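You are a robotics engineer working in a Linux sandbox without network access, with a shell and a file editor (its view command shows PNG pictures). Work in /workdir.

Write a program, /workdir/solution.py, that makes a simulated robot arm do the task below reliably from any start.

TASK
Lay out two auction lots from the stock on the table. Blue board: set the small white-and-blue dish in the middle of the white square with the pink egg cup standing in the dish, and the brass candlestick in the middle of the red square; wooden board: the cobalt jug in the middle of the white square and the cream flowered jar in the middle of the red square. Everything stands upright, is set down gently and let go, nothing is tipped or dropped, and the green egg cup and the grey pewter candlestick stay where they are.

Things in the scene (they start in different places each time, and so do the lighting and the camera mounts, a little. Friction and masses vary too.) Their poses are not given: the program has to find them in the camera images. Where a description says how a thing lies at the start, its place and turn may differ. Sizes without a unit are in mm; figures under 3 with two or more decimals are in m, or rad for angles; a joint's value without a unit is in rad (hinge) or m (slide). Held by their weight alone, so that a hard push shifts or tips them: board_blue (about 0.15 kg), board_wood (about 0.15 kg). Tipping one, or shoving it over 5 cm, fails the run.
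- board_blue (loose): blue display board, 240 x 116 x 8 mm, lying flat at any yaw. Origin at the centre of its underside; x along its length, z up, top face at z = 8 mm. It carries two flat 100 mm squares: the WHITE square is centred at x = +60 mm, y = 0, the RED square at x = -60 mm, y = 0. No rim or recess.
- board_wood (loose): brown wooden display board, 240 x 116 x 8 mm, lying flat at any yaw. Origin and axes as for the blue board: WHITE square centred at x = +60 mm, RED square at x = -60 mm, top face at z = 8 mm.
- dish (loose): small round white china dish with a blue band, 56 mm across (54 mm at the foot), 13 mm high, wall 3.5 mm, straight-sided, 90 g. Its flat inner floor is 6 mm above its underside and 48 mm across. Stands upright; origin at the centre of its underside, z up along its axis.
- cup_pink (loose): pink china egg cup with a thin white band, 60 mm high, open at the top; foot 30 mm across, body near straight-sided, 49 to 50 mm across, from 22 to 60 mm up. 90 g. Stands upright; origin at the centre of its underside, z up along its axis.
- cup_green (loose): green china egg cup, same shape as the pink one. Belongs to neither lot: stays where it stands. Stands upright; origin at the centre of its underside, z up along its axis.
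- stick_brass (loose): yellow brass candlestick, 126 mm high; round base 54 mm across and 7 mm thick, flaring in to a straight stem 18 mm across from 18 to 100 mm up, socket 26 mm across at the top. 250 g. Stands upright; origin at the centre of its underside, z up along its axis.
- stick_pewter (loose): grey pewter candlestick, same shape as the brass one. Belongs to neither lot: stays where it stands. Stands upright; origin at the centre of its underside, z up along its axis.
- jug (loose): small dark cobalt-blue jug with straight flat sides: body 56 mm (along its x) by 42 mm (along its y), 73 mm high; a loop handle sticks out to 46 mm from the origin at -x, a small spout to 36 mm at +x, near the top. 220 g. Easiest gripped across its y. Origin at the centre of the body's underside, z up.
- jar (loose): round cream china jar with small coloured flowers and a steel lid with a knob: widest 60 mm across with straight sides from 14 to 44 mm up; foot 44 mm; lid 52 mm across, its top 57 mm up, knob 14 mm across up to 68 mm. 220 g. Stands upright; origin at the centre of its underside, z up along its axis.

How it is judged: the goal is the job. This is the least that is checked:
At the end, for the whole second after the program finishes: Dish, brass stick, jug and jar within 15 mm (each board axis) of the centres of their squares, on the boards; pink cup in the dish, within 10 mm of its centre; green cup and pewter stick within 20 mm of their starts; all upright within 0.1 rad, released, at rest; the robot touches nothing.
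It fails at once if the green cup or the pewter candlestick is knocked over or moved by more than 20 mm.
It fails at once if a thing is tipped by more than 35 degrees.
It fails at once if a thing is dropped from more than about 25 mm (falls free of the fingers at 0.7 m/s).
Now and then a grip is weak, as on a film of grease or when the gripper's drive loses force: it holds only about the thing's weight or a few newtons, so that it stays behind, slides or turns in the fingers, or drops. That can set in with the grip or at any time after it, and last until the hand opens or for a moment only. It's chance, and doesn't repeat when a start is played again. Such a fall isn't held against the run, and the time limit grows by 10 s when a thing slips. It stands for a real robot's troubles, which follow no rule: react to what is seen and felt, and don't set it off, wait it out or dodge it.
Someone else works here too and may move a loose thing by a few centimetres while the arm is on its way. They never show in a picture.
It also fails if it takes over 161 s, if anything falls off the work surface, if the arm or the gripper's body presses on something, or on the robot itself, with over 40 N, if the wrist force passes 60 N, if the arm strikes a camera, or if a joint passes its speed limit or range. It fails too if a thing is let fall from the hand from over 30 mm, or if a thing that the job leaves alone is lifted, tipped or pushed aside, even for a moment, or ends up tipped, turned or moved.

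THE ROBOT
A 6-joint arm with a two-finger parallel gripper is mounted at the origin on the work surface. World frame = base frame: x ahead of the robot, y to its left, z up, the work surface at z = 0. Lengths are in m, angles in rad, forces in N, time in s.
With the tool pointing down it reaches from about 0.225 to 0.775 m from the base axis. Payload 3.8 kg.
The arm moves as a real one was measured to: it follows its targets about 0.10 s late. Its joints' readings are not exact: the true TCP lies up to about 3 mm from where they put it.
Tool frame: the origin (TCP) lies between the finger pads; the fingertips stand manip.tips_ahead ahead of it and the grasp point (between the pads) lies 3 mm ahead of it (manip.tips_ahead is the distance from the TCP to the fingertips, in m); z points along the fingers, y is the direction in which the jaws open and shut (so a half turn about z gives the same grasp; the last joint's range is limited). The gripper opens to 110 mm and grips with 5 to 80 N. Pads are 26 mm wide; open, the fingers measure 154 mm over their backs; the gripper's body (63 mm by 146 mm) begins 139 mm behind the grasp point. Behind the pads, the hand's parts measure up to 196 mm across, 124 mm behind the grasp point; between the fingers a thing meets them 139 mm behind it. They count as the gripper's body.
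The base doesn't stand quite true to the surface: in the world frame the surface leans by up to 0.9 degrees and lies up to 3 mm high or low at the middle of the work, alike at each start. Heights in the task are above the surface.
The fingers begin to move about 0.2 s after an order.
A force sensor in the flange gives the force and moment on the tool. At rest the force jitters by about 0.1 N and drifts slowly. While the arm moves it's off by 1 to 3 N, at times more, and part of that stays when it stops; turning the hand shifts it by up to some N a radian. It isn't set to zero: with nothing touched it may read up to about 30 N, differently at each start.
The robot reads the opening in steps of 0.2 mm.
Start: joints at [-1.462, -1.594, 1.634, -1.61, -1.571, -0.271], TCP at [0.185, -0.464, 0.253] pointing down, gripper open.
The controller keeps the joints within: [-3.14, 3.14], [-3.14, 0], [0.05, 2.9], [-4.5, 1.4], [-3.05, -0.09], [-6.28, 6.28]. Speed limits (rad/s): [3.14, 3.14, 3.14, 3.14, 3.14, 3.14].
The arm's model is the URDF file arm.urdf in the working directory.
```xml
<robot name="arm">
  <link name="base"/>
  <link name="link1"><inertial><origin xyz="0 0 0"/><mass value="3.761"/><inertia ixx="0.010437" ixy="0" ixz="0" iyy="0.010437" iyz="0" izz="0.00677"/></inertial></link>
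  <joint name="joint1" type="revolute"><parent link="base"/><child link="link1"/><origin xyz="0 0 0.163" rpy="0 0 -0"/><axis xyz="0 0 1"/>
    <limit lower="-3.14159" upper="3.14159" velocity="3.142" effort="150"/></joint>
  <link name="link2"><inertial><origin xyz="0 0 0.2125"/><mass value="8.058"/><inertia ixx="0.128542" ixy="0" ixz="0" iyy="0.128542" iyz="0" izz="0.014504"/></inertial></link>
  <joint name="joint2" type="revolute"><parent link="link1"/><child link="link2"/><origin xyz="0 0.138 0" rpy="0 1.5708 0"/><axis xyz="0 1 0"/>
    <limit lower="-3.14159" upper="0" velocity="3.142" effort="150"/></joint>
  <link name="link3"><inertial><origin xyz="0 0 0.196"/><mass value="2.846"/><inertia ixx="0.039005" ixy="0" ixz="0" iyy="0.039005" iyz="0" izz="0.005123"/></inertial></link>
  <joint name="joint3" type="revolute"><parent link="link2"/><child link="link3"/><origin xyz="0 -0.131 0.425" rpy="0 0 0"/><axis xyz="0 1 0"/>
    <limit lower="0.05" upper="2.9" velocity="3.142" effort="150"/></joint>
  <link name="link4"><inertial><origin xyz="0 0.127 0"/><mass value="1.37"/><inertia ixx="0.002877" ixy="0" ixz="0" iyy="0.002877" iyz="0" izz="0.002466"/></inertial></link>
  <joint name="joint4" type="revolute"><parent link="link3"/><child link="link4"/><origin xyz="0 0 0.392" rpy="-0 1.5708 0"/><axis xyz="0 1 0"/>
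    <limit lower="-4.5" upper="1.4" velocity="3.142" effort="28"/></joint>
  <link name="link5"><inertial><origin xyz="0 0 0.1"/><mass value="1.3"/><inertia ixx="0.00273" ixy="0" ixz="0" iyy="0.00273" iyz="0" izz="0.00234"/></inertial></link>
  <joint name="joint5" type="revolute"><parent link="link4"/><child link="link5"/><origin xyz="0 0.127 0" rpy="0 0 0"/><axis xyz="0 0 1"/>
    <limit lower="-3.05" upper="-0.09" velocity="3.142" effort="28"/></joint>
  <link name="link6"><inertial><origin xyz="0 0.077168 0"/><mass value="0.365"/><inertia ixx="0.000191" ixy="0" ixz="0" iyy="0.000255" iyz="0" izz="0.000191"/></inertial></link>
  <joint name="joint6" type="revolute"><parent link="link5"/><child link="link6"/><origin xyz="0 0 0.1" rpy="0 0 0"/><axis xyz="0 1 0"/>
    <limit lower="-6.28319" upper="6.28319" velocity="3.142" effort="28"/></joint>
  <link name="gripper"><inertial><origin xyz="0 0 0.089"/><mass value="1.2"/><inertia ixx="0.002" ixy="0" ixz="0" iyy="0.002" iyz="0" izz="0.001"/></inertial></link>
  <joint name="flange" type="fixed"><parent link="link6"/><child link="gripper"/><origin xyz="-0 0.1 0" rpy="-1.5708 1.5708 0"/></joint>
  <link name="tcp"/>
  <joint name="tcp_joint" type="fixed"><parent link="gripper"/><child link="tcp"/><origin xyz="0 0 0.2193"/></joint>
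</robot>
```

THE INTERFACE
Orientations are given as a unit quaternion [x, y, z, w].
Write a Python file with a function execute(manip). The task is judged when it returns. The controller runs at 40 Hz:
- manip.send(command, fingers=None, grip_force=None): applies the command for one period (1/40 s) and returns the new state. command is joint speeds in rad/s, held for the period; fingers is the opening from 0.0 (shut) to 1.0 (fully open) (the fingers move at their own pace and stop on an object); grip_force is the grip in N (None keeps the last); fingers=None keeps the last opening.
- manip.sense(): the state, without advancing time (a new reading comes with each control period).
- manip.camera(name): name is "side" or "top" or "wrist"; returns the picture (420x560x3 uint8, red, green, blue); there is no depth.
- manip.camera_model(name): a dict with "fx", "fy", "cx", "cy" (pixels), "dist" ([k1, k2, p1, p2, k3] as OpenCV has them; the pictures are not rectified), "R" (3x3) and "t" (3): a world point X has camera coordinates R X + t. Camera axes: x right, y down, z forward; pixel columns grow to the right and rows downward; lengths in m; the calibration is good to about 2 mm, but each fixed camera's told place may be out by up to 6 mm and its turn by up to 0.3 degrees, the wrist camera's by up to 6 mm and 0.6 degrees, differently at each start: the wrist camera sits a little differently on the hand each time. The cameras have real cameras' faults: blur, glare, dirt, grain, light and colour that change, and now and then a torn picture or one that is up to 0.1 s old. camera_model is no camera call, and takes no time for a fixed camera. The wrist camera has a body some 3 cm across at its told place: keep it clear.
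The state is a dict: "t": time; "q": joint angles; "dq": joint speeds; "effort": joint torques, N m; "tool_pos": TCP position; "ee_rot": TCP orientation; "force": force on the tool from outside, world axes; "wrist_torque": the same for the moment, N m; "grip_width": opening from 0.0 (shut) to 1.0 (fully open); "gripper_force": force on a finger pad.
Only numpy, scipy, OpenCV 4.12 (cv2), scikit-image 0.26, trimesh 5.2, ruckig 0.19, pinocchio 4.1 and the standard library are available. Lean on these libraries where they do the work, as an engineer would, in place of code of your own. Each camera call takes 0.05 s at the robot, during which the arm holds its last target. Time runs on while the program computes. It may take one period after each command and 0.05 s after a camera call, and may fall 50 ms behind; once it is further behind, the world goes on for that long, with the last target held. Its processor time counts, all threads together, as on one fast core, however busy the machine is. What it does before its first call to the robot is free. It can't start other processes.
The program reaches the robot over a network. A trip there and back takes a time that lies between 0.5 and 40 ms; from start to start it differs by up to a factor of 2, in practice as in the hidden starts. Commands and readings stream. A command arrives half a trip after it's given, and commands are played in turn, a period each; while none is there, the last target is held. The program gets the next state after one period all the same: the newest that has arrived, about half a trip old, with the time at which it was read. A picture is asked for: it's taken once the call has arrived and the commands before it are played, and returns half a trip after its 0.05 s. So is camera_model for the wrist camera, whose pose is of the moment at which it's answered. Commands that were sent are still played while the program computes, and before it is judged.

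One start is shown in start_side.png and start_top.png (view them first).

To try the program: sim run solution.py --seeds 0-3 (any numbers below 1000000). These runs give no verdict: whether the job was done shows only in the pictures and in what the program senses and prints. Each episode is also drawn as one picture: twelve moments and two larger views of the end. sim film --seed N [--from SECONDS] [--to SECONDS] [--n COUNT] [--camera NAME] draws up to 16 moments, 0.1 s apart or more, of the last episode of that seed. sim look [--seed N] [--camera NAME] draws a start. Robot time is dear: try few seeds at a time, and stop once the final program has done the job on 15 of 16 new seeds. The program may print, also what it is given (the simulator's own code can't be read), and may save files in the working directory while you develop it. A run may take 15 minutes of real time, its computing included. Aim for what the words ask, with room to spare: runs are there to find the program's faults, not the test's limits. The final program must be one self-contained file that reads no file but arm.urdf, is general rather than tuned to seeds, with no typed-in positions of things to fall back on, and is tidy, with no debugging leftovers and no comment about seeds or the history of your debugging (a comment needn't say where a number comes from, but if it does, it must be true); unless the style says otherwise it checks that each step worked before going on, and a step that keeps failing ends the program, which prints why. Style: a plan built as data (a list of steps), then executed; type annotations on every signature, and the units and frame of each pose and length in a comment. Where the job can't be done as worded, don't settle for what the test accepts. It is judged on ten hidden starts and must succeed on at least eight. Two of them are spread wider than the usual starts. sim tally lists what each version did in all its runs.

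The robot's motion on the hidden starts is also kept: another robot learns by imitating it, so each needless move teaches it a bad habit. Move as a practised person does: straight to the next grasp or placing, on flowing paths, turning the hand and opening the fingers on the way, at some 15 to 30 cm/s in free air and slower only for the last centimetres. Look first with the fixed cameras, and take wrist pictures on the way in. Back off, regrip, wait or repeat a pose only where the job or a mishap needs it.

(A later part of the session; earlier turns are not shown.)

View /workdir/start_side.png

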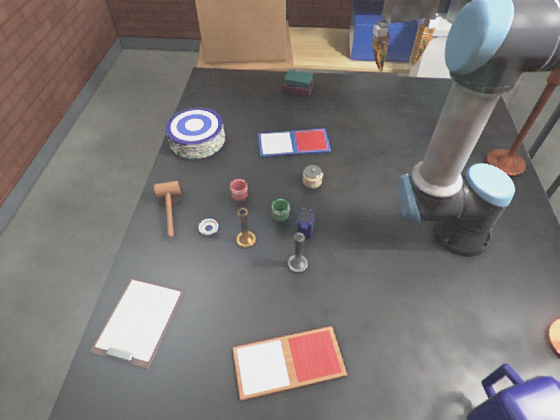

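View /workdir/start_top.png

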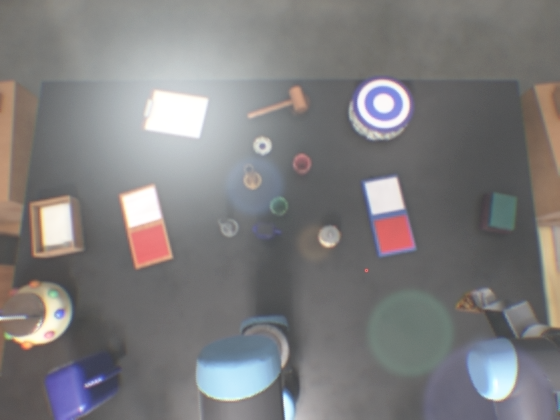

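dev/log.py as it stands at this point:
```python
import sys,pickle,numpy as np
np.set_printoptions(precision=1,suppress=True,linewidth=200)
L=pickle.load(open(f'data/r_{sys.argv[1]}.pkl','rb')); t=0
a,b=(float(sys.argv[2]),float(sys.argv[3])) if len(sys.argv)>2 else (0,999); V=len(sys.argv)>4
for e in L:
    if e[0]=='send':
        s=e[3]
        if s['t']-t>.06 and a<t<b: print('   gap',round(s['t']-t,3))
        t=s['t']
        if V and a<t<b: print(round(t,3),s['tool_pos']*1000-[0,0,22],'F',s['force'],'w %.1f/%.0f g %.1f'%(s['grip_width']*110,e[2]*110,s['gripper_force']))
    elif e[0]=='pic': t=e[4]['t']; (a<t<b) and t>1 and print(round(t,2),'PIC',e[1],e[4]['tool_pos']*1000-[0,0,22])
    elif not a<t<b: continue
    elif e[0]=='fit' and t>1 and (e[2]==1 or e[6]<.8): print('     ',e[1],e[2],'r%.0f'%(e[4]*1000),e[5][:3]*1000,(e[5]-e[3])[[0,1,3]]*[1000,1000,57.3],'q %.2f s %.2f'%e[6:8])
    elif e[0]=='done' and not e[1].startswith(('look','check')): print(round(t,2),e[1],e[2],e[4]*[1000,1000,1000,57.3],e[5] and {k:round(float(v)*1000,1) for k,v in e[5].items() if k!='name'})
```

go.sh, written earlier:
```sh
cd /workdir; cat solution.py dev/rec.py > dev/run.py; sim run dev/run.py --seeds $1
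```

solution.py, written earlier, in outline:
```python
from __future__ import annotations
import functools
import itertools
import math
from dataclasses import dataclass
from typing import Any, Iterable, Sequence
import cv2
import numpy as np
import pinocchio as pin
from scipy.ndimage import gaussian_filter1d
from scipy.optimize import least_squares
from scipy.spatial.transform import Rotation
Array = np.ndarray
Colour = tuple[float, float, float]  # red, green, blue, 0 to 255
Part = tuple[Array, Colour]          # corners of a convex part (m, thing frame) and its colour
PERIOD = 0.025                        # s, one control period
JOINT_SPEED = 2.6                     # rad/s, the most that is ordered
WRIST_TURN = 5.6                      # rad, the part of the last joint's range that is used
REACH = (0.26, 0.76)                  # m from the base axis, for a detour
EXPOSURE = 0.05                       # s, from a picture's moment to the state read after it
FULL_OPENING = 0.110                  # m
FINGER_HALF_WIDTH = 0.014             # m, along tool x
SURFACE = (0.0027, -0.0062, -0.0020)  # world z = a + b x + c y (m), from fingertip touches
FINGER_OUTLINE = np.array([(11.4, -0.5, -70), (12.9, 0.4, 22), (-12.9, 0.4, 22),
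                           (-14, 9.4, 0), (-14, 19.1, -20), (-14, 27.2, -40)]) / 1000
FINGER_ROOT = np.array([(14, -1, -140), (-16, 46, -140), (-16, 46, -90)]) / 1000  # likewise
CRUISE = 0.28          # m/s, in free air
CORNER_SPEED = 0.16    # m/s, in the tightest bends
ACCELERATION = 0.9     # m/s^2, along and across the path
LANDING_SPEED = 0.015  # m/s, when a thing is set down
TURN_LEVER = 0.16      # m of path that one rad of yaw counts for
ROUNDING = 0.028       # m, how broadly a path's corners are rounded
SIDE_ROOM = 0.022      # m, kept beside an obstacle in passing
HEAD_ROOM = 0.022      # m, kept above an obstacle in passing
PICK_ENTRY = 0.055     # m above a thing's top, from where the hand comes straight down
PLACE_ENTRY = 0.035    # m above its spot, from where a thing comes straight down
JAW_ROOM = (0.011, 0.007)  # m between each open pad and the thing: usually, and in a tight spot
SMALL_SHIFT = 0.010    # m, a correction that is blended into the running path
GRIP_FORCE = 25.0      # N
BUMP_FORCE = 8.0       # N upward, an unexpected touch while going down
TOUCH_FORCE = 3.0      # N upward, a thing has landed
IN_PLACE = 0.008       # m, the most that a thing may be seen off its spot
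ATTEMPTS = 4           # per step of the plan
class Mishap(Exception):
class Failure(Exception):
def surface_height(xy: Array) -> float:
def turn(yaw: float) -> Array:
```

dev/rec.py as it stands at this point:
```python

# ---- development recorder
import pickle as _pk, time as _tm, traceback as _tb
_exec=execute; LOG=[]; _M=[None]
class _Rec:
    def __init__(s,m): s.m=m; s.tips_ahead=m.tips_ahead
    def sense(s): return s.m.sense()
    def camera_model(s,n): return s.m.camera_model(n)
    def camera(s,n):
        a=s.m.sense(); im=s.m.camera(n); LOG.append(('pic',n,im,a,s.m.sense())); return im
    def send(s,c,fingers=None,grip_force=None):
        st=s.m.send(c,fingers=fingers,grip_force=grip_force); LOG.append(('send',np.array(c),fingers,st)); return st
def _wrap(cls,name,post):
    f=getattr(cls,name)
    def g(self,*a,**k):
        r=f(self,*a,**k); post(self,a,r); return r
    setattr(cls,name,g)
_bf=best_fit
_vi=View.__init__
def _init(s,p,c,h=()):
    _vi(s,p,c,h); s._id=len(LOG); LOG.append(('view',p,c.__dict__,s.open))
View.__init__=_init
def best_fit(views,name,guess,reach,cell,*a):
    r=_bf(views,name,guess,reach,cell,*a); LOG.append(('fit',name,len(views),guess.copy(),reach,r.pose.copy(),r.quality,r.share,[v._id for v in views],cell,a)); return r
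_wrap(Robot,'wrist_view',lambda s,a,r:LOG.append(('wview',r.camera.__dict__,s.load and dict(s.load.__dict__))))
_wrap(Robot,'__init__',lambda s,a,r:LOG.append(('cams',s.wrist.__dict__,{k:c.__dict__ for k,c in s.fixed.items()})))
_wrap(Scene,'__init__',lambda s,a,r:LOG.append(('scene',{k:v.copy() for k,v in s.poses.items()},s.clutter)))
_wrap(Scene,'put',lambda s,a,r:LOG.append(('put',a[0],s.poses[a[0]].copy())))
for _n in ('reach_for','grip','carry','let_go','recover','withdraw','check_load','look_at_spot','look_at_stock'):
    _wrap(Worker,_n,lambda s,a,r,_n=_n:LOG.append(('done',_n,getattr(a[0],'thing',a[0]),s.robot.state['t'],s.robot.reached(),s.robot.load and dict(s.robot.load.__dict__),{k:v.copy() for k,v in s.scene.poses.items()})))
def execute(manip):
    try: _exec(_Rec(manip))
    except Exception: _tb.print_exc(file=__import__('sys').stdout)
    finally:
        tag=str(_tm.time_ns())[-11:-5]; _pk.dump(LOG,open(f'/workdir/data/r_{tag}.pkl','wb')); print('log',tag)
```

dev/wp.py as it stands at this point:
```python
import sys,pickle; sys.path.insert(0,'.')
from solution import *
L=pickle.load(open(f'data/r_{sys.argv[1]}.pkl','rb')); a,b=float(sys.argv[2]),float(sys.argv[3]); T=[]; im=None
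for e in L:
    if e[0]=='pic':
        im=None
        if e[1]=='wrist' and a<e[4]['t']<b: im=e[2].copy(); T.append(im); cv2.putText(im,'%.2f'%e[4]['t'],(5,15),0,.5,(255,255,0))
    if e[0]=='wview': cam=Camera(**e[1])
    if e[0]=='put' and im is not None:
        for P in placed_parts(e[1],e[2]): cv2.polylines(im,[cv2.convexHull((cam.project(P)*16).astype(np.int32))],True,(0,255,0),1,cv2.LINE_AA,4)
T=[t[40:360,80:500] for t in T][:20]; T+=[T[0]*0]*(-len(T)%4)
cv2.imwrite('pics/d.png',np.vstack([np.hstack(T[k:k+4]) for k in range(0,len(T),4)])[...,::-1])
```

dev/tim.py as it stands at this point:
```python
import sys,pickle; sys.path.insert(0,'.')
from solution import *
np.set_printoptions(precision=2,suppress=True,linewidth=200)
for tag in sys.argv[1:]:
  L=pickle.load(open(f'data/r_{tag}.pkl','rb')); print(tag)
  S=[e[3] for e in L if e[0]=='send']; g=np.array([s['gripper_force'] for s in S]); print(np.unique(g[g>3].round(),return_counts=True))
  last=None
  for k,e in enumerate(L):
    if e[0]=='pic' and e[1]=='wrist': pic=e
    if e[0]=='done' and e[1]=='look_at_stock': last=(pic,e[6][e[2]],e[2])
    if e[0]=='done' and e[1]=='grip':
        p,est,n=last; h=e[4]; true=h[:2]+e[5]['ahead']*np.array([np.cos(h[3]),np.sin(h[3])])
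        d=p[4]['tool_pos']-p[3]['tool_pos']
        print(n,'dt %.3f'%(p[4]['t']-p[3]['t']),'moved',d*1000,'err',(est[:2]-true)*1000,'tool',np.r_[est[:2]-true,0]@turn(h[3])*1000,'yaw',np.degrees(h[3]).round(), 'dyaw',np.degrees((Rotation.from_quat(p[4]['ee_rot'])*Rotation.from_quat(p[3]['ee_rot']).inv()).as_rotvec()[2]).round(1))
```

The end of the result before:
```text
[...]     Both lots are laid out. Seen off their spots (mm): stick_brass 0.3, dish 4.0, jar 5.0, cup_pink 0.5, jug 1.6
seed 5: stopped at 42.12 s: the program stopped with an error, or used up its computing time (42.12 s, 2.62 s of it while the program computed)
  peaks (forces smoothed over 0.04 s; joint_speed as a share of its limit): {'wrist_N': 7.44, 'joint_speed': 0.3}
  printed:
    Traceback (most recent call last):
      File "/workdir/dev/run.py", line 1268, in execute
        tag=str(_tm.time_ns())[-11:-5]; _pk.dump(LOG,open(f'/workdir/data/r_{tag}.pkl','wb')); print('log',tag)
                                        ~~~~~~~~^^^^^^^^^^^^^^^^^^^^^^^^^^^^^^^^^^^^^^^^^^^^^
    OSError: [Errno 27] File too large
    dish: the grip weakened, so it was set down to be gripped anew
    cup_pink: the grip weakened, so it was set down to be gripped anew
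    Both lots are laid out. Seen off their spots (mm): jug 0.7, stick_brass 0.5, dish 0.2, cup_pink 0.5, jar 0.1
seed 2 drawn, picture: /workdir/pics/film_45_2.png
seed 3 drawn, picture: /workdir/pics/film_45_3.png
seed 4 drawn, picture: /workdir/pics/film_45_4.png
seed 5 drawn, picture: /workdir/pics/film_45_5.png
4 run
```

```bash
cd /workdir; wc -l solution.py; ls -la data/r_*; find data -name 'r_*' -size +31M -delete; python - <<'E'
r=open('dev/rec.py').read()
r=r.replace("_pk.dump(LOG,open(f'/workdir/data/r_{tag}.pkl','wb'));","b=_pk.dumps(LOG); [open(f'/workdir/data/r_{tag}.{k//20000000}','wb').write(b[k:k+20000000]) for k in range(0,len(b),20000000)];")
open('dev/rec.py','w').write(r)
open('dev/ld.py','w').write("import pickle,glob\ndef load(t): return pickle.loads(b''.join(open(f,'rb').read() for f in sorted(glob.glob(f'/workdir/data/r_{t}.*'))))\n")
import re
for f in ('log','wp','tim'):
    s=open(f'dev/{f}.py').read().replace("pickle.load(open(f'data/r_{sys.argv[1]}.pkl','rb'))","load(sys.argv[1])").replace("pickle.load(open(f'data/r_{tag}.pkl','rb'))","load(tag)")
    open(f'dev/{f}.py','w').write("from ld import load\n"+s)
E
sh dev/go.sh 6-11
```

View /workdir/pics/film_45_4.png

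```text
1233 solution.py
-rw-r--r-- 1 agent agent 67108864 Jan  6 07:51 data/r_036801.pkl
-rw-r--r-- 1 agent agent 67108864 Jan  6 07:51 data/r_042149.pkl
-rw-r--r-- 1 agent agent 34078711 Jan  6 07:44 data/r_668004.pkl
-rw-r--r-- 1 agent agent 42882854 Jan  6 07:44 data/r_794044.pkl
-rw-r--r-- 1 agent agent 67108864 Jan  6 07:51 data/r_851763.pkl
-rw-r--r-- 1 agent agent 67108864 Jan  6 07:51 data/r_963012.pkl
seed 6: ran (52.25 s, 3.48 s of it while the program computed)
  peaks (forces smoothed over 0.04 s; joint_speed as a share of its limit): {'wrist_N': 9.25, 'joint_speed': 0.55}
  printed:
    stick_brass: the grip weakened, so it was set down to be gripped anew
    cup_pink: the grip weakened, so it was set down to be gripped anew
    Both lots are laid out. Seen off their spots (mm): jug 1.1, stick_brass 0.3, jar 1.2, dish 0.5, cup_pink 1.5
    log 176895
seed 7: ran (35.44 s, 2.6 s of it while the program computed)
  peaks (forces smoothed over 0.04 s; joint_speed as a share of its limit): {'wrist_N': 8.08, 'joint_speed': 0.3}
  printed:
    Both lots are laid out. Seen off their spots (mm): dish 2.0, cup_pink 1.1, stick_brass 2.4, jug 2.3, jar 1.5
    log 825707
seed 8: ran (57.43 s, 4.32 s of it while the program computed)
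  peaks (forces smoothed over 0.04 s; joint_speed as a share of its limit): {'wrist_N': 22.87, 'joint_speed': 0.32}; upsets: ['dish was moved 16 mm at 5.5 s']
  printed:
    Stopped: jug is not in place after 4 attempts
    log 081032
seed 9: ran (40.3 s, 3.34 s of it while the program computed)
  peaks (forces smoothed over 0.04 s; joint_speed as a share of its limit): {'wrist_N': 14.09, 'joint_speed': 0.19}; upsets: ['dish was moved 22 mm at 8.6 s']
  printed:
    jar: the grip weakened, so it was set down to be gripped anew
    Both lots are laid out. Seen off their spots (mm): jar 1.1, jug 1.7, dish 0.6, cup_pink 0.4, stick_brass 0.7
    log 270813
seed 10: ran (40.13 s, 3.17 s of it while the program computed)
  peaks (forces smoothed over 0.04 s; joint_speed as a share of its limit): {'wrist_N': 9.46, 'joint_speed': 0.23}
  printed:
    stick_brass: the grip weakened, so it was set down to be gripped anew
    Both lots are laid out. Seen off their spots (mm): jug 1.9, dish 0.3, jar 0.2, cup_pink 0.6, stick_brass 1.1
    log 417379
seed 11: ran (41.12 s, 3.14 s of it while the program computed)
  peaks (forces smoothed over 0.04 s; joint_speed as a share of its limit): {'wrist_N': 7.33, 'joint_speed': 0.25}
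  printed:
    jug: the grip weakened, so it was set down to be gripped anew
    Both lots are laid out. Seen off their spots (mm): jar 0.8, jug 1.3, dish 1.4, cup_pink 0.7, stick_brass 0.8
    log 723901
seed 6 drawn, picture: /workdir/pics/film_51_6.png
seed 7 drawn, picture: /workdir/pics/film_51_7.png
seed 8 drawn, picture: /workdir/pics/film_51_8.png
seed 9 drawn, picture: /workdir/pics/film_51_9.png
seed 10 drawn, picture: /workdir/pics/film_51_10.png
seed 11 drawn, picture: /workdir/pics/film_51_11.png
6 run
```

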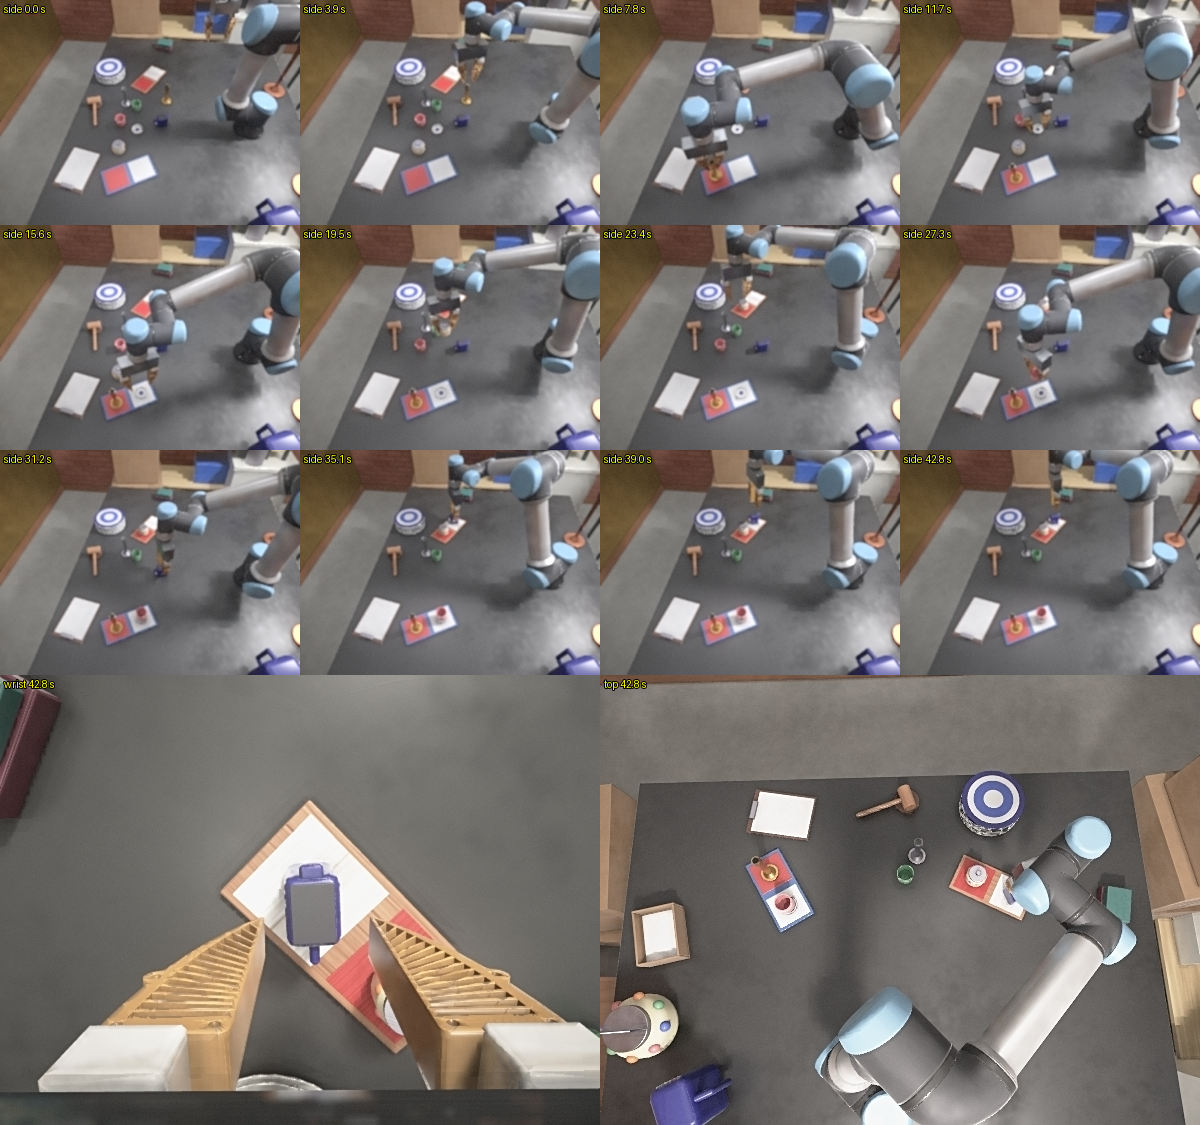

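```bash
cd /workdir; python dev/log.py 081032 | grep -A12 -E 'reach_for jug' | head -75; cat > dev/ev.py <<'E'
from ld import load
import sys,numpy as np
np.set_printoptions(precision=1,suppress=True,linewidth=220)
for tag in sys.argv[1:]:
    L=load(tag); tg=None; seq=[]
    for e in L:
        if e[0]=='done' and e[1]=='grip': tg=e; seq=[]
        if e[0]=='send' and tg: 
            if e[2]>0:
                g=np.array([s['gripper_force'] for s in seq]); w=np.array([s['grip_width']*110 for s in seq]); z=np.array([s['tool_pos'][2]*1000-22 for s in seq])
                bad=np.flatnonzero((g<21)|(abs(w-tg[5]['width']*1000)>1))
                if len(bad):
                    k=bad[0]; print(tag,tg[2],'t %.2f'%seq[k]['t'],'after %.2f'%(seq[k]['t']-tg[3])); sl=np.s_[max(k-2,0):k+40:2]; print('  g',g[sl]); print('  w',w[sl]); print('  z',z[sl]-z[0])
                tg=None
            else: seq.append(e[3])
E
python dev/ev.py 176895 825707 081032 270813 417379 723901
```

View /workdir/pics/film_51_8.png

```text
Traceback (most recent call last):
  File "/workdir/dev/log.py", line 4, in <module>
    L=load(sys.argv[1]); t=0
  File "/workdir/dev/ld.py", line 2, in load
    def load(t): return pickle.loads(b''.join(open(f,'rb').read() for f in sorted(glob.glob(f'/workdir/data/r_{t}.*'))))
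                        ~~~~~~~~~~~~^^^^^^^^^^^^^^^^^^^^^^^^^^^^^^^^^^^^^^^^^^^^^^^^^^^^^^^^^^^^^^^^^^^^^^^^^^^^^^^^^^^^
ModuleNotFoundError: No module named 'program'
Traceback (most recent call last):
  File "/workdir/dev/ev.py", line 5, in <module>
    L=load(tag); tg=None; seq=[]
  File "/workdir/dev/ld.py", line 2, in load
    def load(t): return pickle.loads(b''.join(open(f,'rb').read() for f in sorted(glob.glob(f'/workdir/data/r_{t}.*'))))
                        ~~~~~~~~~~~~^^^^^^^^^^^^^^^^^^^^^^^^^^^^^^^^^^^^^^^^^^^^^^^^^^^^^^^^^^^^^^^^^^^^^^^^^^^^^^^^^^^^
ModuleNotFoundError: No module named 'program'
```

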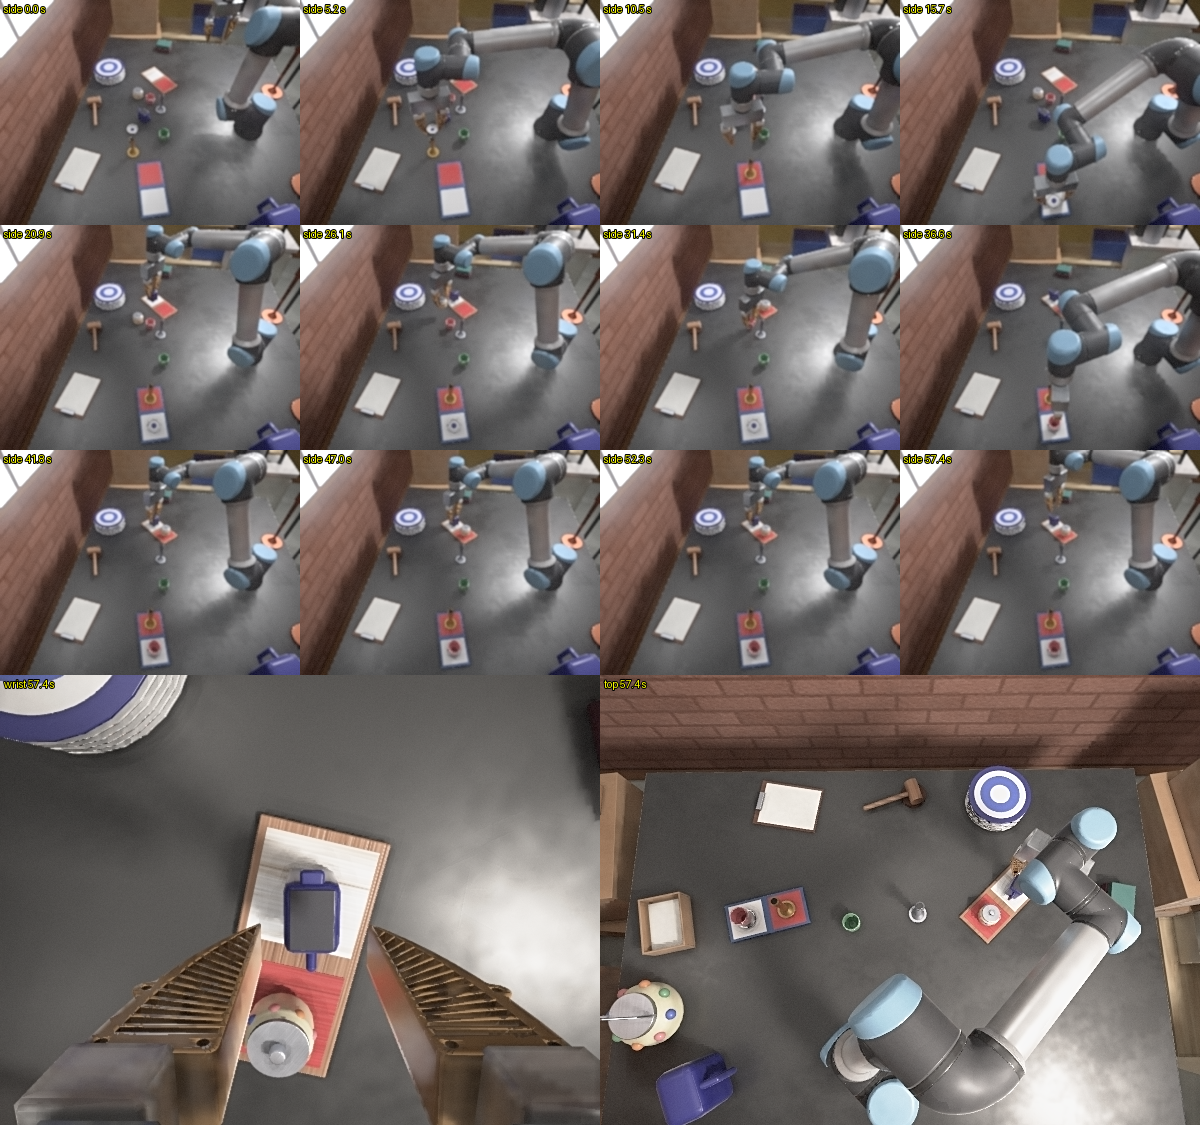

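```bash
cd /workdir; cat > dev/ld.py <<'E'
import pickle,glob,sys
sys.path.insert(0,'/workdir')
import solution; sys.modules['program']=solution
def load(t): return pickle.loads(b''.join(open(f,'rb').read() for f in sorted(glob.glob(f'/workdir/data/r_{t}.*'))))
E
python dev/log.py 081032 35 47; python dev/ev.py 176895 825707 081032 270813 417379 723901
```

```text
35.23 carry cup_pink [ 460.1  435.    37.6 -174.2] {'ahead': -4.4, 'drop': 25.0, 'twist': 0.0, 'width': 47.5}
35.5 let_go 0.06948914027149321 [ 460.   435.    37.7 -174.2] None
35.55 PIC wrist [459.9 435.   37.7]
      board_blue 1 r10 [477.1 375.2  -1. ] [-0.5 -1.6  0.1] q 0.69 s 0.75
      cup_pink 1 r10 [465.  435.4  13. ] [1.2 1.6 0. ] q 1.03 s 0.90
      cup_pink 1 r5 [464.8 435.3  13. ] [-0.2 -0.2  0. ] q 1.00 s 0.90
39.6 PIC wrist [ 527.3 -346.5  140.9]
      jug 1 r10 [ 537.4 -360.     8.1] [ 9.6 -8.4  8.6] q -0.20 s 1.00
      jug 1 r5 [ 542.2 -364.8    8.1] [ 4.8 -4.8  8.6] q 0.48 s 1.00
      jug 1 r55 [ 549.1 -371.     8.1] [  21.4  -19.4 -158.3] q 1.31 s 1.00
      jug 1 r10 [ 546.7 -369.     8.1] [-2.4  2.   0.1] q 1.28 s 1.00
      jug 1 r5 [ 546.9 -369.2    8.1] [ 0.2 -0.2 -0.1] q 1.26 s 1.00
      jar 1 r10 [ 464.7 -282.5    8.4] [-0.1  0.5  0. ] q 0.92 s 1.00
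   gap 0.142
40.48 PIC wrist [ 544.3 -366.7  145.3]
      jug 1 r10 [ 547.4 -370.2    8. ] [ 0.5 -1.   0.3] q 1.11 s 1.00
      jar 1 r10 [ 465.4 -282.6    8.4] [ 0.7 -0.1  0. ] q 0.84 s 1.00
40.48 reach_for jug [ 542.4 -364.8  147.2  139. ] None
41.48 PIC side [ 547.4 -370.2   38. ]
41.52 PIC top [ 547.4 -370.2   38. ]
      board_wood 2 r8 [ 505.  -334.3    0.2] [-1.2 -8.   0. ] q 0.68 s 1.26
      stick_brass 2 r8 [491.5 310.6   7. ] [ 0.2 -5.7  0. ] q 0.74 s 2.00
      jar 2 r8 [ 462.2 -290.7    8.4] [-3.2 -8.1  0. ] q 0.72 s 1.97
      cup_pink 2 r8 [464.6 429.   13. ] [-0.2 -6.3  0. ] q 0.75 s 2.00
   gap 0.133
41.71 PIC wrist [ 547.4 -370.2   38.1]
      jug 1 r10 [ 547.9 -371.2    8. ] [ 0.5 -1.   0.6] q 0.72 s 0.59
41.73 grip jug [ 547.4 -370.2   38.1  145. ] {'ahead': -1.0, 'drop': 30.0, 'twist': -3141.6, 'width': 40.6}
41.78 PIC wrist [ 547.4 -370.2   38.1]
      jug 1 r16 [ 547.8 -371.2    8. ] [-0.4 -0.4  0. ] q 0.74 s 0.58
      board_wood 1 r10 [ 507.5 -325.5    0.2] [ 1.4  0.8 -0.1] q 0.66 s 0.41
      board_wood 1 r55 [ 508.2 -326.3    0.2] [ 2.1  0.  -0.7] q 0.59 s 0.37
      board_wood 1 r10 [ 507.8 -325.     0.2] [-0.5  1.3  0.3] q 0.68 s 0.42
   gap 0.117
42.58 PIC wrist [ 548.  -368.3   51.2]
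      jug 1 r16 [ 556.3 -373.6   24.7] [ 7.4 -4.6  0. ] q 0.27 s 0.60
      board_wood 1 r10 [ 507.4 -325.4    0.2] [-0.1  0.1 -0.1] q 0.68 s 0.43
42.62 carry jug [ 548.5 -368.8   50.6  145. ] {'ahead': -1.0, 'drop': 30.0, 'twist': -3141.6, 'width': 40.6}
42.9 let_go 0.06261837104072399 [ 548.2 -368.5   50.9  145. ] None
42.95 PIC wrist [ 548.1 -368.4   50.7]
      board_wood 1 r10 [ 507.3 -325.1    0.2] [-0.2  0.2 -0. ] q 0.56 s 0.54
      jug 1 r10 [ 548.8 -370.7    8. ] [-0.3 -1.6  0.5] q 0.89 s 0.92
43.85 PIC side [ 548.2 -368.5  130.8]
43.91 PIC top [ 548.2 -368.5  131. ]
      board_wood 2 r8 [ 505.1 -333.1    0.2] [-2.1 -8.   0. ] q 0.58 s 1.67
      board_wood 2 r55 [ 506.  -337.3    0.2] [ -1.3 -12.1   0.9] q 0.70 s 1.63
      stick_brass 2 r8 [491.5 310.7   7. ] [ 0.3 -5.7  0. ] q 0.75 s 2.00
      jar 2 r8 [ 458.6 -289.4    8.4] [-8.1 -8.1  0. ] q 0.69 s 2.00
      cup_pink 2 r8 [463.6 427.2  13. ] [-1.3 -8.1  0. ] q 0.72 s 2.00
      jug 2 r8 [ 546.  -378.8    8. ] [-2.8 -8.1  0. ] q 0.68 s 1.08
43.91 withdraw jug [ 548.2 -368.5  131.   145. ] None
   gap 0.233
44.67 PIC wrist [ 546.3 -392.7  143.1]
      jug 1 r10 [ 538.4 -387.4    8.1] [-7.2  9.6 -2.1] q -0.12 s 1.00
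      jug 1 r5 [ 537.1 -386.2    8.1] [-1.4  1.2  8.6] q -0.16 s 1.00
      jug 1 r55 [ 552.  -367.     8.1] [ 6.4 29.9 19.7] q 1.13 s 0.92
      jug 1 r10 [ 551.  -368.1    8.1] [-1.  -1.  -3.4] q 0.89 s 0.95
      jar 1 r10 [ 465.3 -282.     8.4] [-1.4 -0.8  0. ] q 0.90 s 1.00
   gap 0.117
45.46 PIC wrist [ 550.4 -373.1  143.6]
      jug 1 r10 [ 547.9 -369.9    8. ] [-3.1 -1.9 -0.1] q 0.99 s 1.00
      jug 1 r5 [ 548.2 -369.7    8. ] [0.3 0.2 0. ] q 1.00 s 1.00
      jar 1 r10 [ 465.1 -282.     8.4] [-0.2  0.1  0. ] q 0.84 s 1.00
45.46 reach_for jug [ 549.7 -376.4  146.   141.2] None
46.46 PIC side [ 548.2 -369.7   38. ]
46.51 PIC top [ 548.2 -369.7   38. ]
      board_wood 2 r8 [ 504.5 -333.1    0.2] [-2.7 -8.   0. ] q 0.66 s 1.28
      stick_brass 2 r8 [491.5 310.8   7. ] [ 0.3 -5.5  0. ] q 0.75 s 2.00
      jar 2 r8 [ 462.5 -291.6    8.4] [-1.1  5.5  0. ] q 0.74 s 1.93
      cup_pink 2 r8 [464.6 429.5  13. ] [-0.2 -5.8  0. ] q 0.74 s 2.00
   gap 0.133
46.69 PIC wrist [ 548.2 -369.7   38.1]
      jug 1 r10 [ 546.1 -374.7    8. ] [-1.   9.6 -8.6] q 0.39 s 0.66
      jug 1 r5 [ 549.8 -369.9    8. ] [3.7 4.8 8.6] q 0.73 s 0.58
46.72 grip jug [ 548.2 -369.7   38.1  145.8] {'ahead': -1.4, 'drop': 30.0, 'twist': -3141.6, 'width': 40.6}
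46.77 PIC wrist [ 548.2 -369.7   38.1]
      jug 1 r16 [ 549.  -370.4    8. ] [-0.4  0.1  0. ] q 0.72 s 0.58
      board_wood 1 r10 [ 505.  -330.     0.2] [-0.9 10.   2.3] q 0.56 s 0.40
      board_wood 1 r5 [ 507.4 -326.     0.2] [ 2.3  4.  -2.3] q 0.67 s 0.41
      board_wood 1 r55 [ 507.6 -326.3    0.2] [ 1.7 13.7 -0.8] q 0.57 s 0.37
      board_wood 1 r10 [ 507.8 -324.8    0.2] [0.1 1.5 0.3] q 0.68 s 0.41
   gap 0.133
176895 stick_brass t 12.11 after 0.07
  g [25.  28.7 10.3  9.3  9.1  9.1  9.1  9.1  9.1  9.1  9.1  9.1  9.1  9.2  9.1  9.1  9.1  9.1  9.1  9.1  9.1]
  w [22.6 20.2 21.6 21.8 21.8 22.  22.  22.  22.  22.  21.8 21.8 21.6 21.6 21.4 21.4 21.4 21.4 21.2 21.2 21.2]
  z [ 0.   0.   0.1  0.7  1.5  2.4  2.5  2.4  2.1  1.5  0.8  0.1 -0.7 -1.4 -2.2 -2.7 -2.9 -3.3 -3.9 -4.6 -5.4]
176895 cup_pink t 43.67 after 0.02
  g [6.  5.8 5.8 5.8 5.8 5.8 5.8 5.8 5.8 5.8 5.8 5.8 5.8 5.8 5.8 5.8 5.8 5.8 5.8 5.8]
  w [47.5 47.5 47.5 47.5 47.5 47.5 47.5 47.5 47.5 47.5 47.5 47.5 47.5 47.5 47.5 47.5 47.5 47.5 47.5 47.5]
  z [ 0.   0.   0.1  0.3  0.6  0.6  0.5  0.2 -0.4 -1.1 -1.8 -2.4 -2.8 -3.1 -3.6 -4.2 -5.  -5.7 -6.5 -7.2]
081032 jug t 41.90 after 0.17
  g [ 6.   5.9  5.9  5.9  5.9  5.9  5.9 25.  25.  25.  25.  25.  25.  25.1]
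  w [41.4 41.6 41.6 41.6 41.6 41.4 41.4 40.2 40.2 40.2 40.2 40.2 40.2 40.2]
  z [ 0.   0.   0.2  0.9  2.9  6.7 12.3 19.3 26.7 30.6 28.4 23.6 18.8 12.6]
081032 jug t 53.92 after 1.35
  g [25.  20.2 25.  25.  25.  25. ]
  w [40.6 40.8 40.6 40.6 40.6 40.6]
  z [8.3 6.4 4.9 3.6 2.5 1.9]
270813 jar t 5.90 after 0.33
  g [23.4 23.4 23.4 22.8 23.4 26.8]
  w [56.2 55.6 54.6 51.1 45.9 25.7]
  z [ 6.6 12.5 19.9 27.4 33.8 38.2]
417379 stick_brass t 32.88 after 1.72
  g [25.  28.7 17.  16.4 25.  25.  25.  25.  25.  25.  25.  25.  25.  25.  25.  25.  25.  25.  25.  25.  25. ]
  w [22.6 20.2 20.6 21.  20.2 20.2 20.2 20.2 20.2 20.2 20.2 20.2 20.2 20.2 20.2 20.2 20.2 20.2 20.2 20.2 20.2]
  z [66.3 66.  65.6 65.3 64.9 64.5 64.1 63.7 63.2 62.4 62.3 62.1 61.4 59.4 55.7 50.  43.  36.1 30.1 25.2 21.2]
723901 jug t 11.43 after 0.12
  g [25.  12.8  9.3  9.   8.9  8.9  8.9  8.9  8.9  8.9  8.9  8.9  8.9  8.9  8.9  8.9  8.9  8.9  8.9  8.9]
  w [40.6 41.2 41.4 41.4 41.4 41.4 41.4 41.4 41.4 41.4 41.4 41.4 41.4 41.4 41.4 41.4 41.4 41.4 41.4 41.4]
  z [ 0.   0.1  0.8  2.4  4.2  6.1  6.3  6.2  5.9  5.4  5.   4.7  4.4  3.7  3.   2.3  1.5  0.8  0.  -0.7]
```

```bash
cd /workdir; cat > dev/q.py <<'E'
from ld import load
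import sys,time,collections; from solution import *
cv2.setNumThreads(1); np.set_printoptions(precision=2,suppress=True,linewidth=220)
def mkview(e):
    v=View(e[1],Camera(**e[2])); v.open=e[3].copy(); return v
if __name__=='__main__':
  Q=collections.defaultdict(list); G=[]; T=collections.defaultdict(list); rng=np.random.default_rng(0)
  for tag in sys.argv[1:]:
    L=load(tag); held=False; seen={}
    for e in L:
        if e[0]=='done' and e[1]=='grip': held=True
        if e[0]=='send':
            if e[2]>0: held=False
            if held: G.append(e[3]['gripper_force'])
        if e[0]=='fit' and e[2]==1 and e[4]<=.0101 and e[6]>.3 and e[7]>.3: 
            k=(e[8][0],e[1])
            if k not in seen or e[6]>seen[k][6]: seen[k]=e
    for (vi,n),e in seen.items():
        t=time.process_time(); v=mkview(L[vi]); T['view'].append(time.process_time()-t)
        cell,turns=(0.002,(-.04,0,.04)) if n in BOARDS else (.0012,(-.15,0,.15))
        t=time.process_time(); f=best_fit([v],n,e[5],.01,cell,turns); T[n].append(time.process_time()-t)
        a=rng.uniform(0,6.28); g=e[5]+np.r_[np.cos(a),np.sin(a),0,0]*rng.uniform(.018,.04)
        w=best_fit([v],n,g,.01,cell,turns)
        Q[n,e[5][2]-surface_height(e[5])>.004,'close' if v.camera.eye[2]-e[5][2]<.3 else 'far'].append((f.quality,w.quality))
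  for k in sorted(Q): a=np.array(Q[k]); print(k,len(a),np.quantile(a[:,0],[0,.1,.5]),np.quantile(a[:,1],[.5,.9,1]))
  print({k:round(np.mean(v)*1000,1) for k,v in T.items()}); print(np.unique(np.round(np.array(G)*2)/2,return_counts=True))
E
OMP_NUM_THREADS=1 python dev/q.py 176895 825707 081032 270813 417379 723901; python dev/tim.py 176895 825707 081032 270813 417379 723901 | grep -E 'dt' | sed 's/.*tool//' | awk '{printf "%s%s ",$1,$2} END{print ""}'; python dev/log.py 270813 5.4 9.5 v | grep -vE '^      (board|stick|cup|jug)'| awk 'NR<50 || /[a-z]{3}/'
```

```text
('board_blue', np.False_, 'close') 38 [0.7  0.8  1.04] [0.22 0.48 0.88]
('board_blue', np.False_, 'far') 26 [0.64 0.69 0.89] [0.31 0.61 0.9 ]
('board_wood', np.False_, 'close') 38 [0.55 0.59 0.69] [0.23 0.49 0.63]
('board_wood', np.False_, 'far') 14 [0.65 0.76 0.93] [0.26 0.52 0.84]
('cup_green', np.False_, 'far') 9 [0.72 1.07 1.31] [0.15 0.43 0.84]
('cup_pink', np.False_, 'close') 9 [1.18 1.21 1.3 ] [0.01 0.18 0.52]
('cup_pink', np.False_, 'far') 14 [1.13 1.22 1.3 ] [0.18 0.48 0.56]
('cup_pink', np.True_, 'close') 6 [0.83 0.86 0.98] [0.05 0.46 0.57]
('dish', np.False_, 'close') 8 [1.07 1.09 1.15] [0.06 0.3  0.52]
('dish', np.False_, 'far') 6 [1.16 1.16 1.19] [0.06 0.46 0.66]
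('dish', np.True_, 'close') 6 [0.64 0.65 0.75] [0.33 0.43 0.46]
('dish', np.True_, 'far') 9 [0.5  0.62 0.75] [0.22 0.27 0.3 ]
('jar', np.False_, 'close') 8 [1.15 1.18 1.28] [0.24 0.48 0.63]
('jar', np.False_, 'far') 7 [0.4  0.89 1.31] [0.29 0.35 0.36]
('jar', np.True_, 'close') 6 [0.81 0.82 0.85] [0.07 0.33 0.41]
('jar', np.True_, 'far') 8 [0.85 0.85 0.9 ] [0.07 0.34 0.61]
('jug', np.False_, 'close') 9 [0.87 1.11 1.22] [0.26 0.45 0.67]
('jug', np.False_, 'far') 7 [1.02 1.09 1.26] [0.33 0.38 0.44]
('jug', np.True_, 'close') 14 [0.71 0.73 0.87] [0.06 0.62 0.69]
('jug', np.True_, 'far') 8 [0.94 0.94 1.  ] [-0.07  0.15  0.15]
('stick_brass', np.False_, 'close') 8 [0.98 1.03 1.12] [0.18 0.45 0.52]
('stick_brass', np.False_, 'far') 11 [1.08 1.11 1.28] [0.14 0.44 0.59]
('stick_brass', np.True_, 'close') 8 [0.67 0.77 0.93] [0.23 0.31 0.39]
('stick_pewter', np.False_, 'far') 9 [0.39 0.93 1.18] [0.3  0.4  0.41]
{'view': np.float64(2.1), 'jug': np.float64(14.5), 'board_wood': np.float64(26.5), 'stick_brass': np.float64(4.8), 'cup_pink': np.float64(4.4), 'board_blue': np.float64(23.0), 'jar': np.float64(5.1), 'cup_green': np.float64(4.3), 'dish': np.float64(4.3), 'stick_pewter': np.float64(5.6)}
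(array([ 6. ,  9. ,  9.5, 10. , 10.5, 13. , 15.5, 16.5, 17. , 18. , 18.5, 20. , 23. , 23.5, 24. , 25. , 27. , 28.5]), array([  56,   78,    3,    1,    1,    2,    1,    2,    1,    1,    1,    1,    1,   13,    1, 3716,    1,    2]))
[-0.71-0.03 [0.01 [0.19 [0.140.01 [0.22 [1.90.02 [-0.190. [-0.010.03 [-2.410. [0.55 [2.85 [0.460.01 [1.130.02 [-0.1-0. [-0.07-0.01 [0.410. [0.28 [4.37 [0.99 [1.42 [0.850.01 [-0.550. [-2.45-0.38 [-0.570.02 [-2.64-0. [-0.580.01 [-0.790.06 [-0.39-0.01 [-0.240.01 [0.210.01 [-0.25-0.01 [0.260.01 [257.95212.6 [0.06 [0.51 [0.48 [2.75 [0.82 [1.860.01 
5.475 [ 568.7 -203.2   15.6] F [-3.5 -2.4 -4.9] w 60.6/0 g 0.0
5.5 [ 568.8 -203.1   15.6] F [-4.3 -2.1 -4.6] w 56.8/0 g 24.9
5.55 PIC wrist [ 568.7 -203.2   15.6]
      jar 1 r10 [ 568.5 -202.7   -0.4] [-0.2  0.5  0. ] q 1.38 s 0.68
5.575 [ 568.7 -203.2   15.6] F [-3.6 -2.5 -4.9] w 56.8/0 g 25.0
5.58 grip jar [ 568.7 -203.2   15.6  111.8] {'ahead': 0.6, 'drop': 16.0, 'twist': 0.0, 'width': 56.8}
5.6 [ 568.7 -203.1   15.6] F [-3.7 -2.5 -4.8] w 56.8/0 g 25.0
5.625 [ 568.7 -203.1   15.6] F [-3.7 -2.8 -4.6] w 56.8/0 g 25.0
5.65 [ 568.7 -203.1   15.6] F [-3.6 -2.9 -5.4] w 56.8/0 g 25.0
5.675 [ 568.7 -203.1   15.6] F [-3.4 -2.8 -6.8] w 56.8/0 g 25.0
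5.7 [ 568.6 -203.1   15.7] F [-3.6 -2.6 -7.2] w 56.4/0 g 24.0
5.725 [ 568.6 -203.    16. ] F [-3.4 -3.1 -7.4] w 56.4/0 g 23.6
5.75 [ 568.5 -203.    16.4] F [-3.4 -2.8 -7.6] w 56.4/0 g 23.5
5.775 [ 568.5 -202.9   17.2] F [-3.3 -2.8 -8.2] w 56.4/0 g 23.4
5.8 [ 568.4 -202.8   18.4] F [-3.5 -2.7 -8.7] w 56.4/0 g 23.4
5.825 [ 568.3 -202.8   20.1] F [-3.5 -2.9 -8.9] w 56.2/0 g 23.4
5.85 [ 568.3 -202.7   22.2] F [-3.9 -1.9 -9.5] w 56.2/0 g 23.4
5.875 [ 568.2 -202.6   24.9] F [-3.4 -2.3 -9.2] w 56.0/0 g 23.4
5.9 [ 568.1 -202.4   28. ] F [-3.4 -2.4 -9. ] w 55.6/0 g 23.4
5.925 [ 568.  -202.2   31.6] F [-3.9 -2.7 -8. ] w 55.2/0 g 23.4
5.95 [ 567.9 -202.    35.5] F [-3.9 -2.5 -7.3] w 54.6/0 g 23.4
5.975 [ 567.8 -201.7   39.4] F [-3.2 -2.5 -6.9] w 53.3/0 g 23.3
6.0 [ 567.7 -201.3   43. ] F [-4.7 -2.5 -2.4] w 51.1/0 g 22.8
6.025 [ 567.9 -201.2   46.5] F [-4.9 -2.8  4.2] w 47.1/0 g 23.3
6.05 [ 567.9 -200.9   49.4] F [-3.5 -3.1 -2.8] w 45.9/0 g 23.4
6.1 PIC wrist [ 567.5 -200.2   52.2]
      jar 1 r16 [ 570.5 -204.9   33.3] [ 2.8 -4.5  0. ] q 0.77 s 0.63
6.125 [ 567.2 -200.1   52.9] F [-9.7 -2.9 13.3] w 34.2/0 g 15.5
6.15 [ 567.5 -200.2   53.8] F [-3.4 -1.9  4.5] w 25.7/0 g 26.8
6.175 [ 568.1 -200.1   54.4] F [-0.7 -0.2 10.7] w 15.2/82 g 9.9
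6.2 [ 568.2 -200.1   54.6] F [-7.6 -3.   4.6] w 9.1/82 g 23.9
6.225 [ 567.9 -200.1   54.4] F [-2.4 -2.5  6. ] w 7.7/82 g 26.4
6.25 [ 567.8 -200.1   54.3] F [-2.6 -2.4  6.6] w 7.9/82 g 24.8
6.275 [ 567.8 -200.1   54.3] F [-2.6 -2.5  6.8] w 8.1/82 g 24.1
6.3 [ 567.8 -200.1   54.3] F [-2.6 -2.6  7. ] w 8.1/82 g 23.8
6.325 [ 567.8 -200.1   54.3] F [-2.7 -2.5  7.1] w 8.3/82 g 23.6
6.35 [ 567.8 -200.1   54.3] F [-2.7 -2.6  7.2] w 8.3/82 g 23.5
6.375 [ 567.8 -200.1   54.3] F [-2.5 -2.6  6.3] w 11.3/82 g 8.3
6.4 [ 567.8 -200.1   54.2] F [-2.3 -2.3  6. ] w 17.2/82 g 6.0
6.425 [ 567.8 -200.    54.2] F [-1.4 -1.9  6.3] w 25.1/82 g 6.0
6.45 [ 567.9 -200.    54.2] F [-1.1 -1.8  6.1] w 33.9/82 g 6.0
6.475 [ 567.9 -200.    54.2] F [-0.5 -1.7  6.2] w 43.4/82 g 5.9
6.5 [ 567.8 -199.9   54.1] F [-3.1 -2.1 -4.5] w 53.6/82 g 0.0
6.525 [ 567.4 -199.8   53.7] F [-3.6 -2.5 -6.1] w 63.7/82 g 0.0
6.55 [ 567.1 -199.7   53.3] F [-3.7 -2.2 -5.6] w 71.1/82 g 0.0
6.575 [ 567.  -199.6   53.1] F [-3.6 -2.1 -5.5] w 75.6/82 g 0.0
6.58 let_go 0.08199999999999999 [ 567.  -199.6   53.1  111.8] None
6.62 PIC wrist [ 566.9 -199.6   53. ]
      jar 1 r10 [ 568.  -201.2   -0.4] [ 0.8 -1.4  0. ] q 1.36 s 1.00
6.62 recover jar [ 567.  -199.6   53.1  111.8] None
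6.62 reach_for jar [ 567.  -199.6   53.1  111.8] None
7.38 PIC side [ 566.9 -199.6   15.6]
7.42 PIC top [ 566.9 -199.6   15.6]
   gap 0.092
7.6 PIC wrist [ 566.9 -199.6   15.6]
      jar 1 r10 [ 567.5 -201.    -0.4] [-0.5  0.2  0. ] q 1.37 s 0.67
7.62 grip jar [ 566.9 -199.6   15.6  111.8] {'ahead': -1.5, 'drop': 16.0, 'twist': 0.0, 'width': 56.4}
```

```bash
cd /workdir; cat > dev/pr.py <<'E'
from q import *
import cProfile,pstats
for tag,t0 in (('081032',5.5),('270813',8.6)):
    L=load(tag); sc=[e for e in L if e[0]=='scene'][0][1]
    for e in L:
        if e[0]=='send' and abs(e[3]['t']-t0)<.06: print(tag,e[3]['t'],(e[3]['tool_pos']-sc['dish'][:3])*1000,np.linalg.norm(e[3]['tool_pos']-sc['dish'][:3]))
F=[e for e in L if e[0]=='fit']; V={i:mkview(L[i]) for e in F for i in e[8]}
def go(sel):
    for e in F:
        if sel(e): best_fit([V[i] for i in e[8]],e[1],e[3],e[4],e[9],*e[10])
for sel in ('e[2]==1 and e[1] in BOARDS','e[2]==2 and e[4]<.01'):
    cProfile.run(f'go(lambda e:{sel})','/tmp/p'); pstats.Stats('/tmp/p').sort_stats('tottime').print_stats(9)
E
OMP_NUM_THREADS=1 python dev/pr.py | grep -v '^$' | cut -c1-150
```

```text
081032 5.45 [-24.19 139.88 160.09] 0.21396579639641272
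081032 5.475 [-24.18 140.03 156.08] 0.21107725701781183
081032 5.5 [-24.16 140.12 152.09] 0.20820150556872102
081032 5.525 [-24.15 140.17 148.09] 0.2053296733518674
081032 5.55 [-24.14 140.2  144.1 ] 0.2024893490544591
270813 8.55 [  30.85 -184.7   117.13] 0.22087643595159842
270813 8.575 [  29.75 -177.87  118.1 ] 0.2155672975213697
270813 8.6 [  28.79 -171.01  119.03] 0.21033669281990608
270813 8.625 [  28.   -164.12  119.95] 0.20519842121260318
270813 8.65 [  27.34 -157.23  120.83] 0.20017125301696562
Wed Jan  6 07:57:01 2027    /tmp/p
         16065 function calls in 0.493 seconds
   Ordered by: internal time
   List reduced from 140 to 9 due to restriction <9>
   ncalls  tottime  percall  cumtime  percall filename:lineno(function)
      268    0.346    0.001    0.346    0.001 {matchTemplate}
      616    0.029    0.000    0.029    0.000 {method 'reduce' of 'numpy.ufunc' objects}
       63    0.014    0.000    0.014    0.000 {remap}
       21    0.013    0.001    0.489    0.023 /workdir/solution.py:355(score_grid)
       67    0.012    0.000    0.012    0.000 {resize}
      176    0.007    0.000    0.007    0.000 {GaussianBlur}
       88    0.007    0.000    0.025    0.000 /workdir/solution.py:245(edge_field)
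       67    0.006    0.000    0.056    0.001 /workdir/solution.py:331(paint)
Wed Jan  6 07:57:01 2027    /tmp/p
         42956 function calls in 0.322 seconds
   Ordered by: internal time
   List reduced from 141 to 9 due to restriction <9>
   ncalls  tottime  percall  cumtime  percall filename:lineno(function)
      440    0.197    0.000    0.197    0.000 {matchTemplate}
     1485    0.013    0.000    0.013    0.000 {method 'reduce' of 'numpy.ufunc' objects}
      110    0.009    0.000    0.314    0.003 /workdir/solution.py:355(score_grid)
      110    0.009    0.000    0.041    0.000 /workdir/solution.py:331(paint)
      330    0.007    0.000    0.007    0.000 {remap}
      220    0.006    0.000    0.027    0.000 /workdir/solution.py:245(edge_field)
      550    0.006    0.000    0.006    0.000 {GaussianBlur}
      220    0.005    0.000    0.011    0.000 /workdir/solution.py:257(colour_field)
     1320    0.005    0.000    0.005    0.000 {transform}
```

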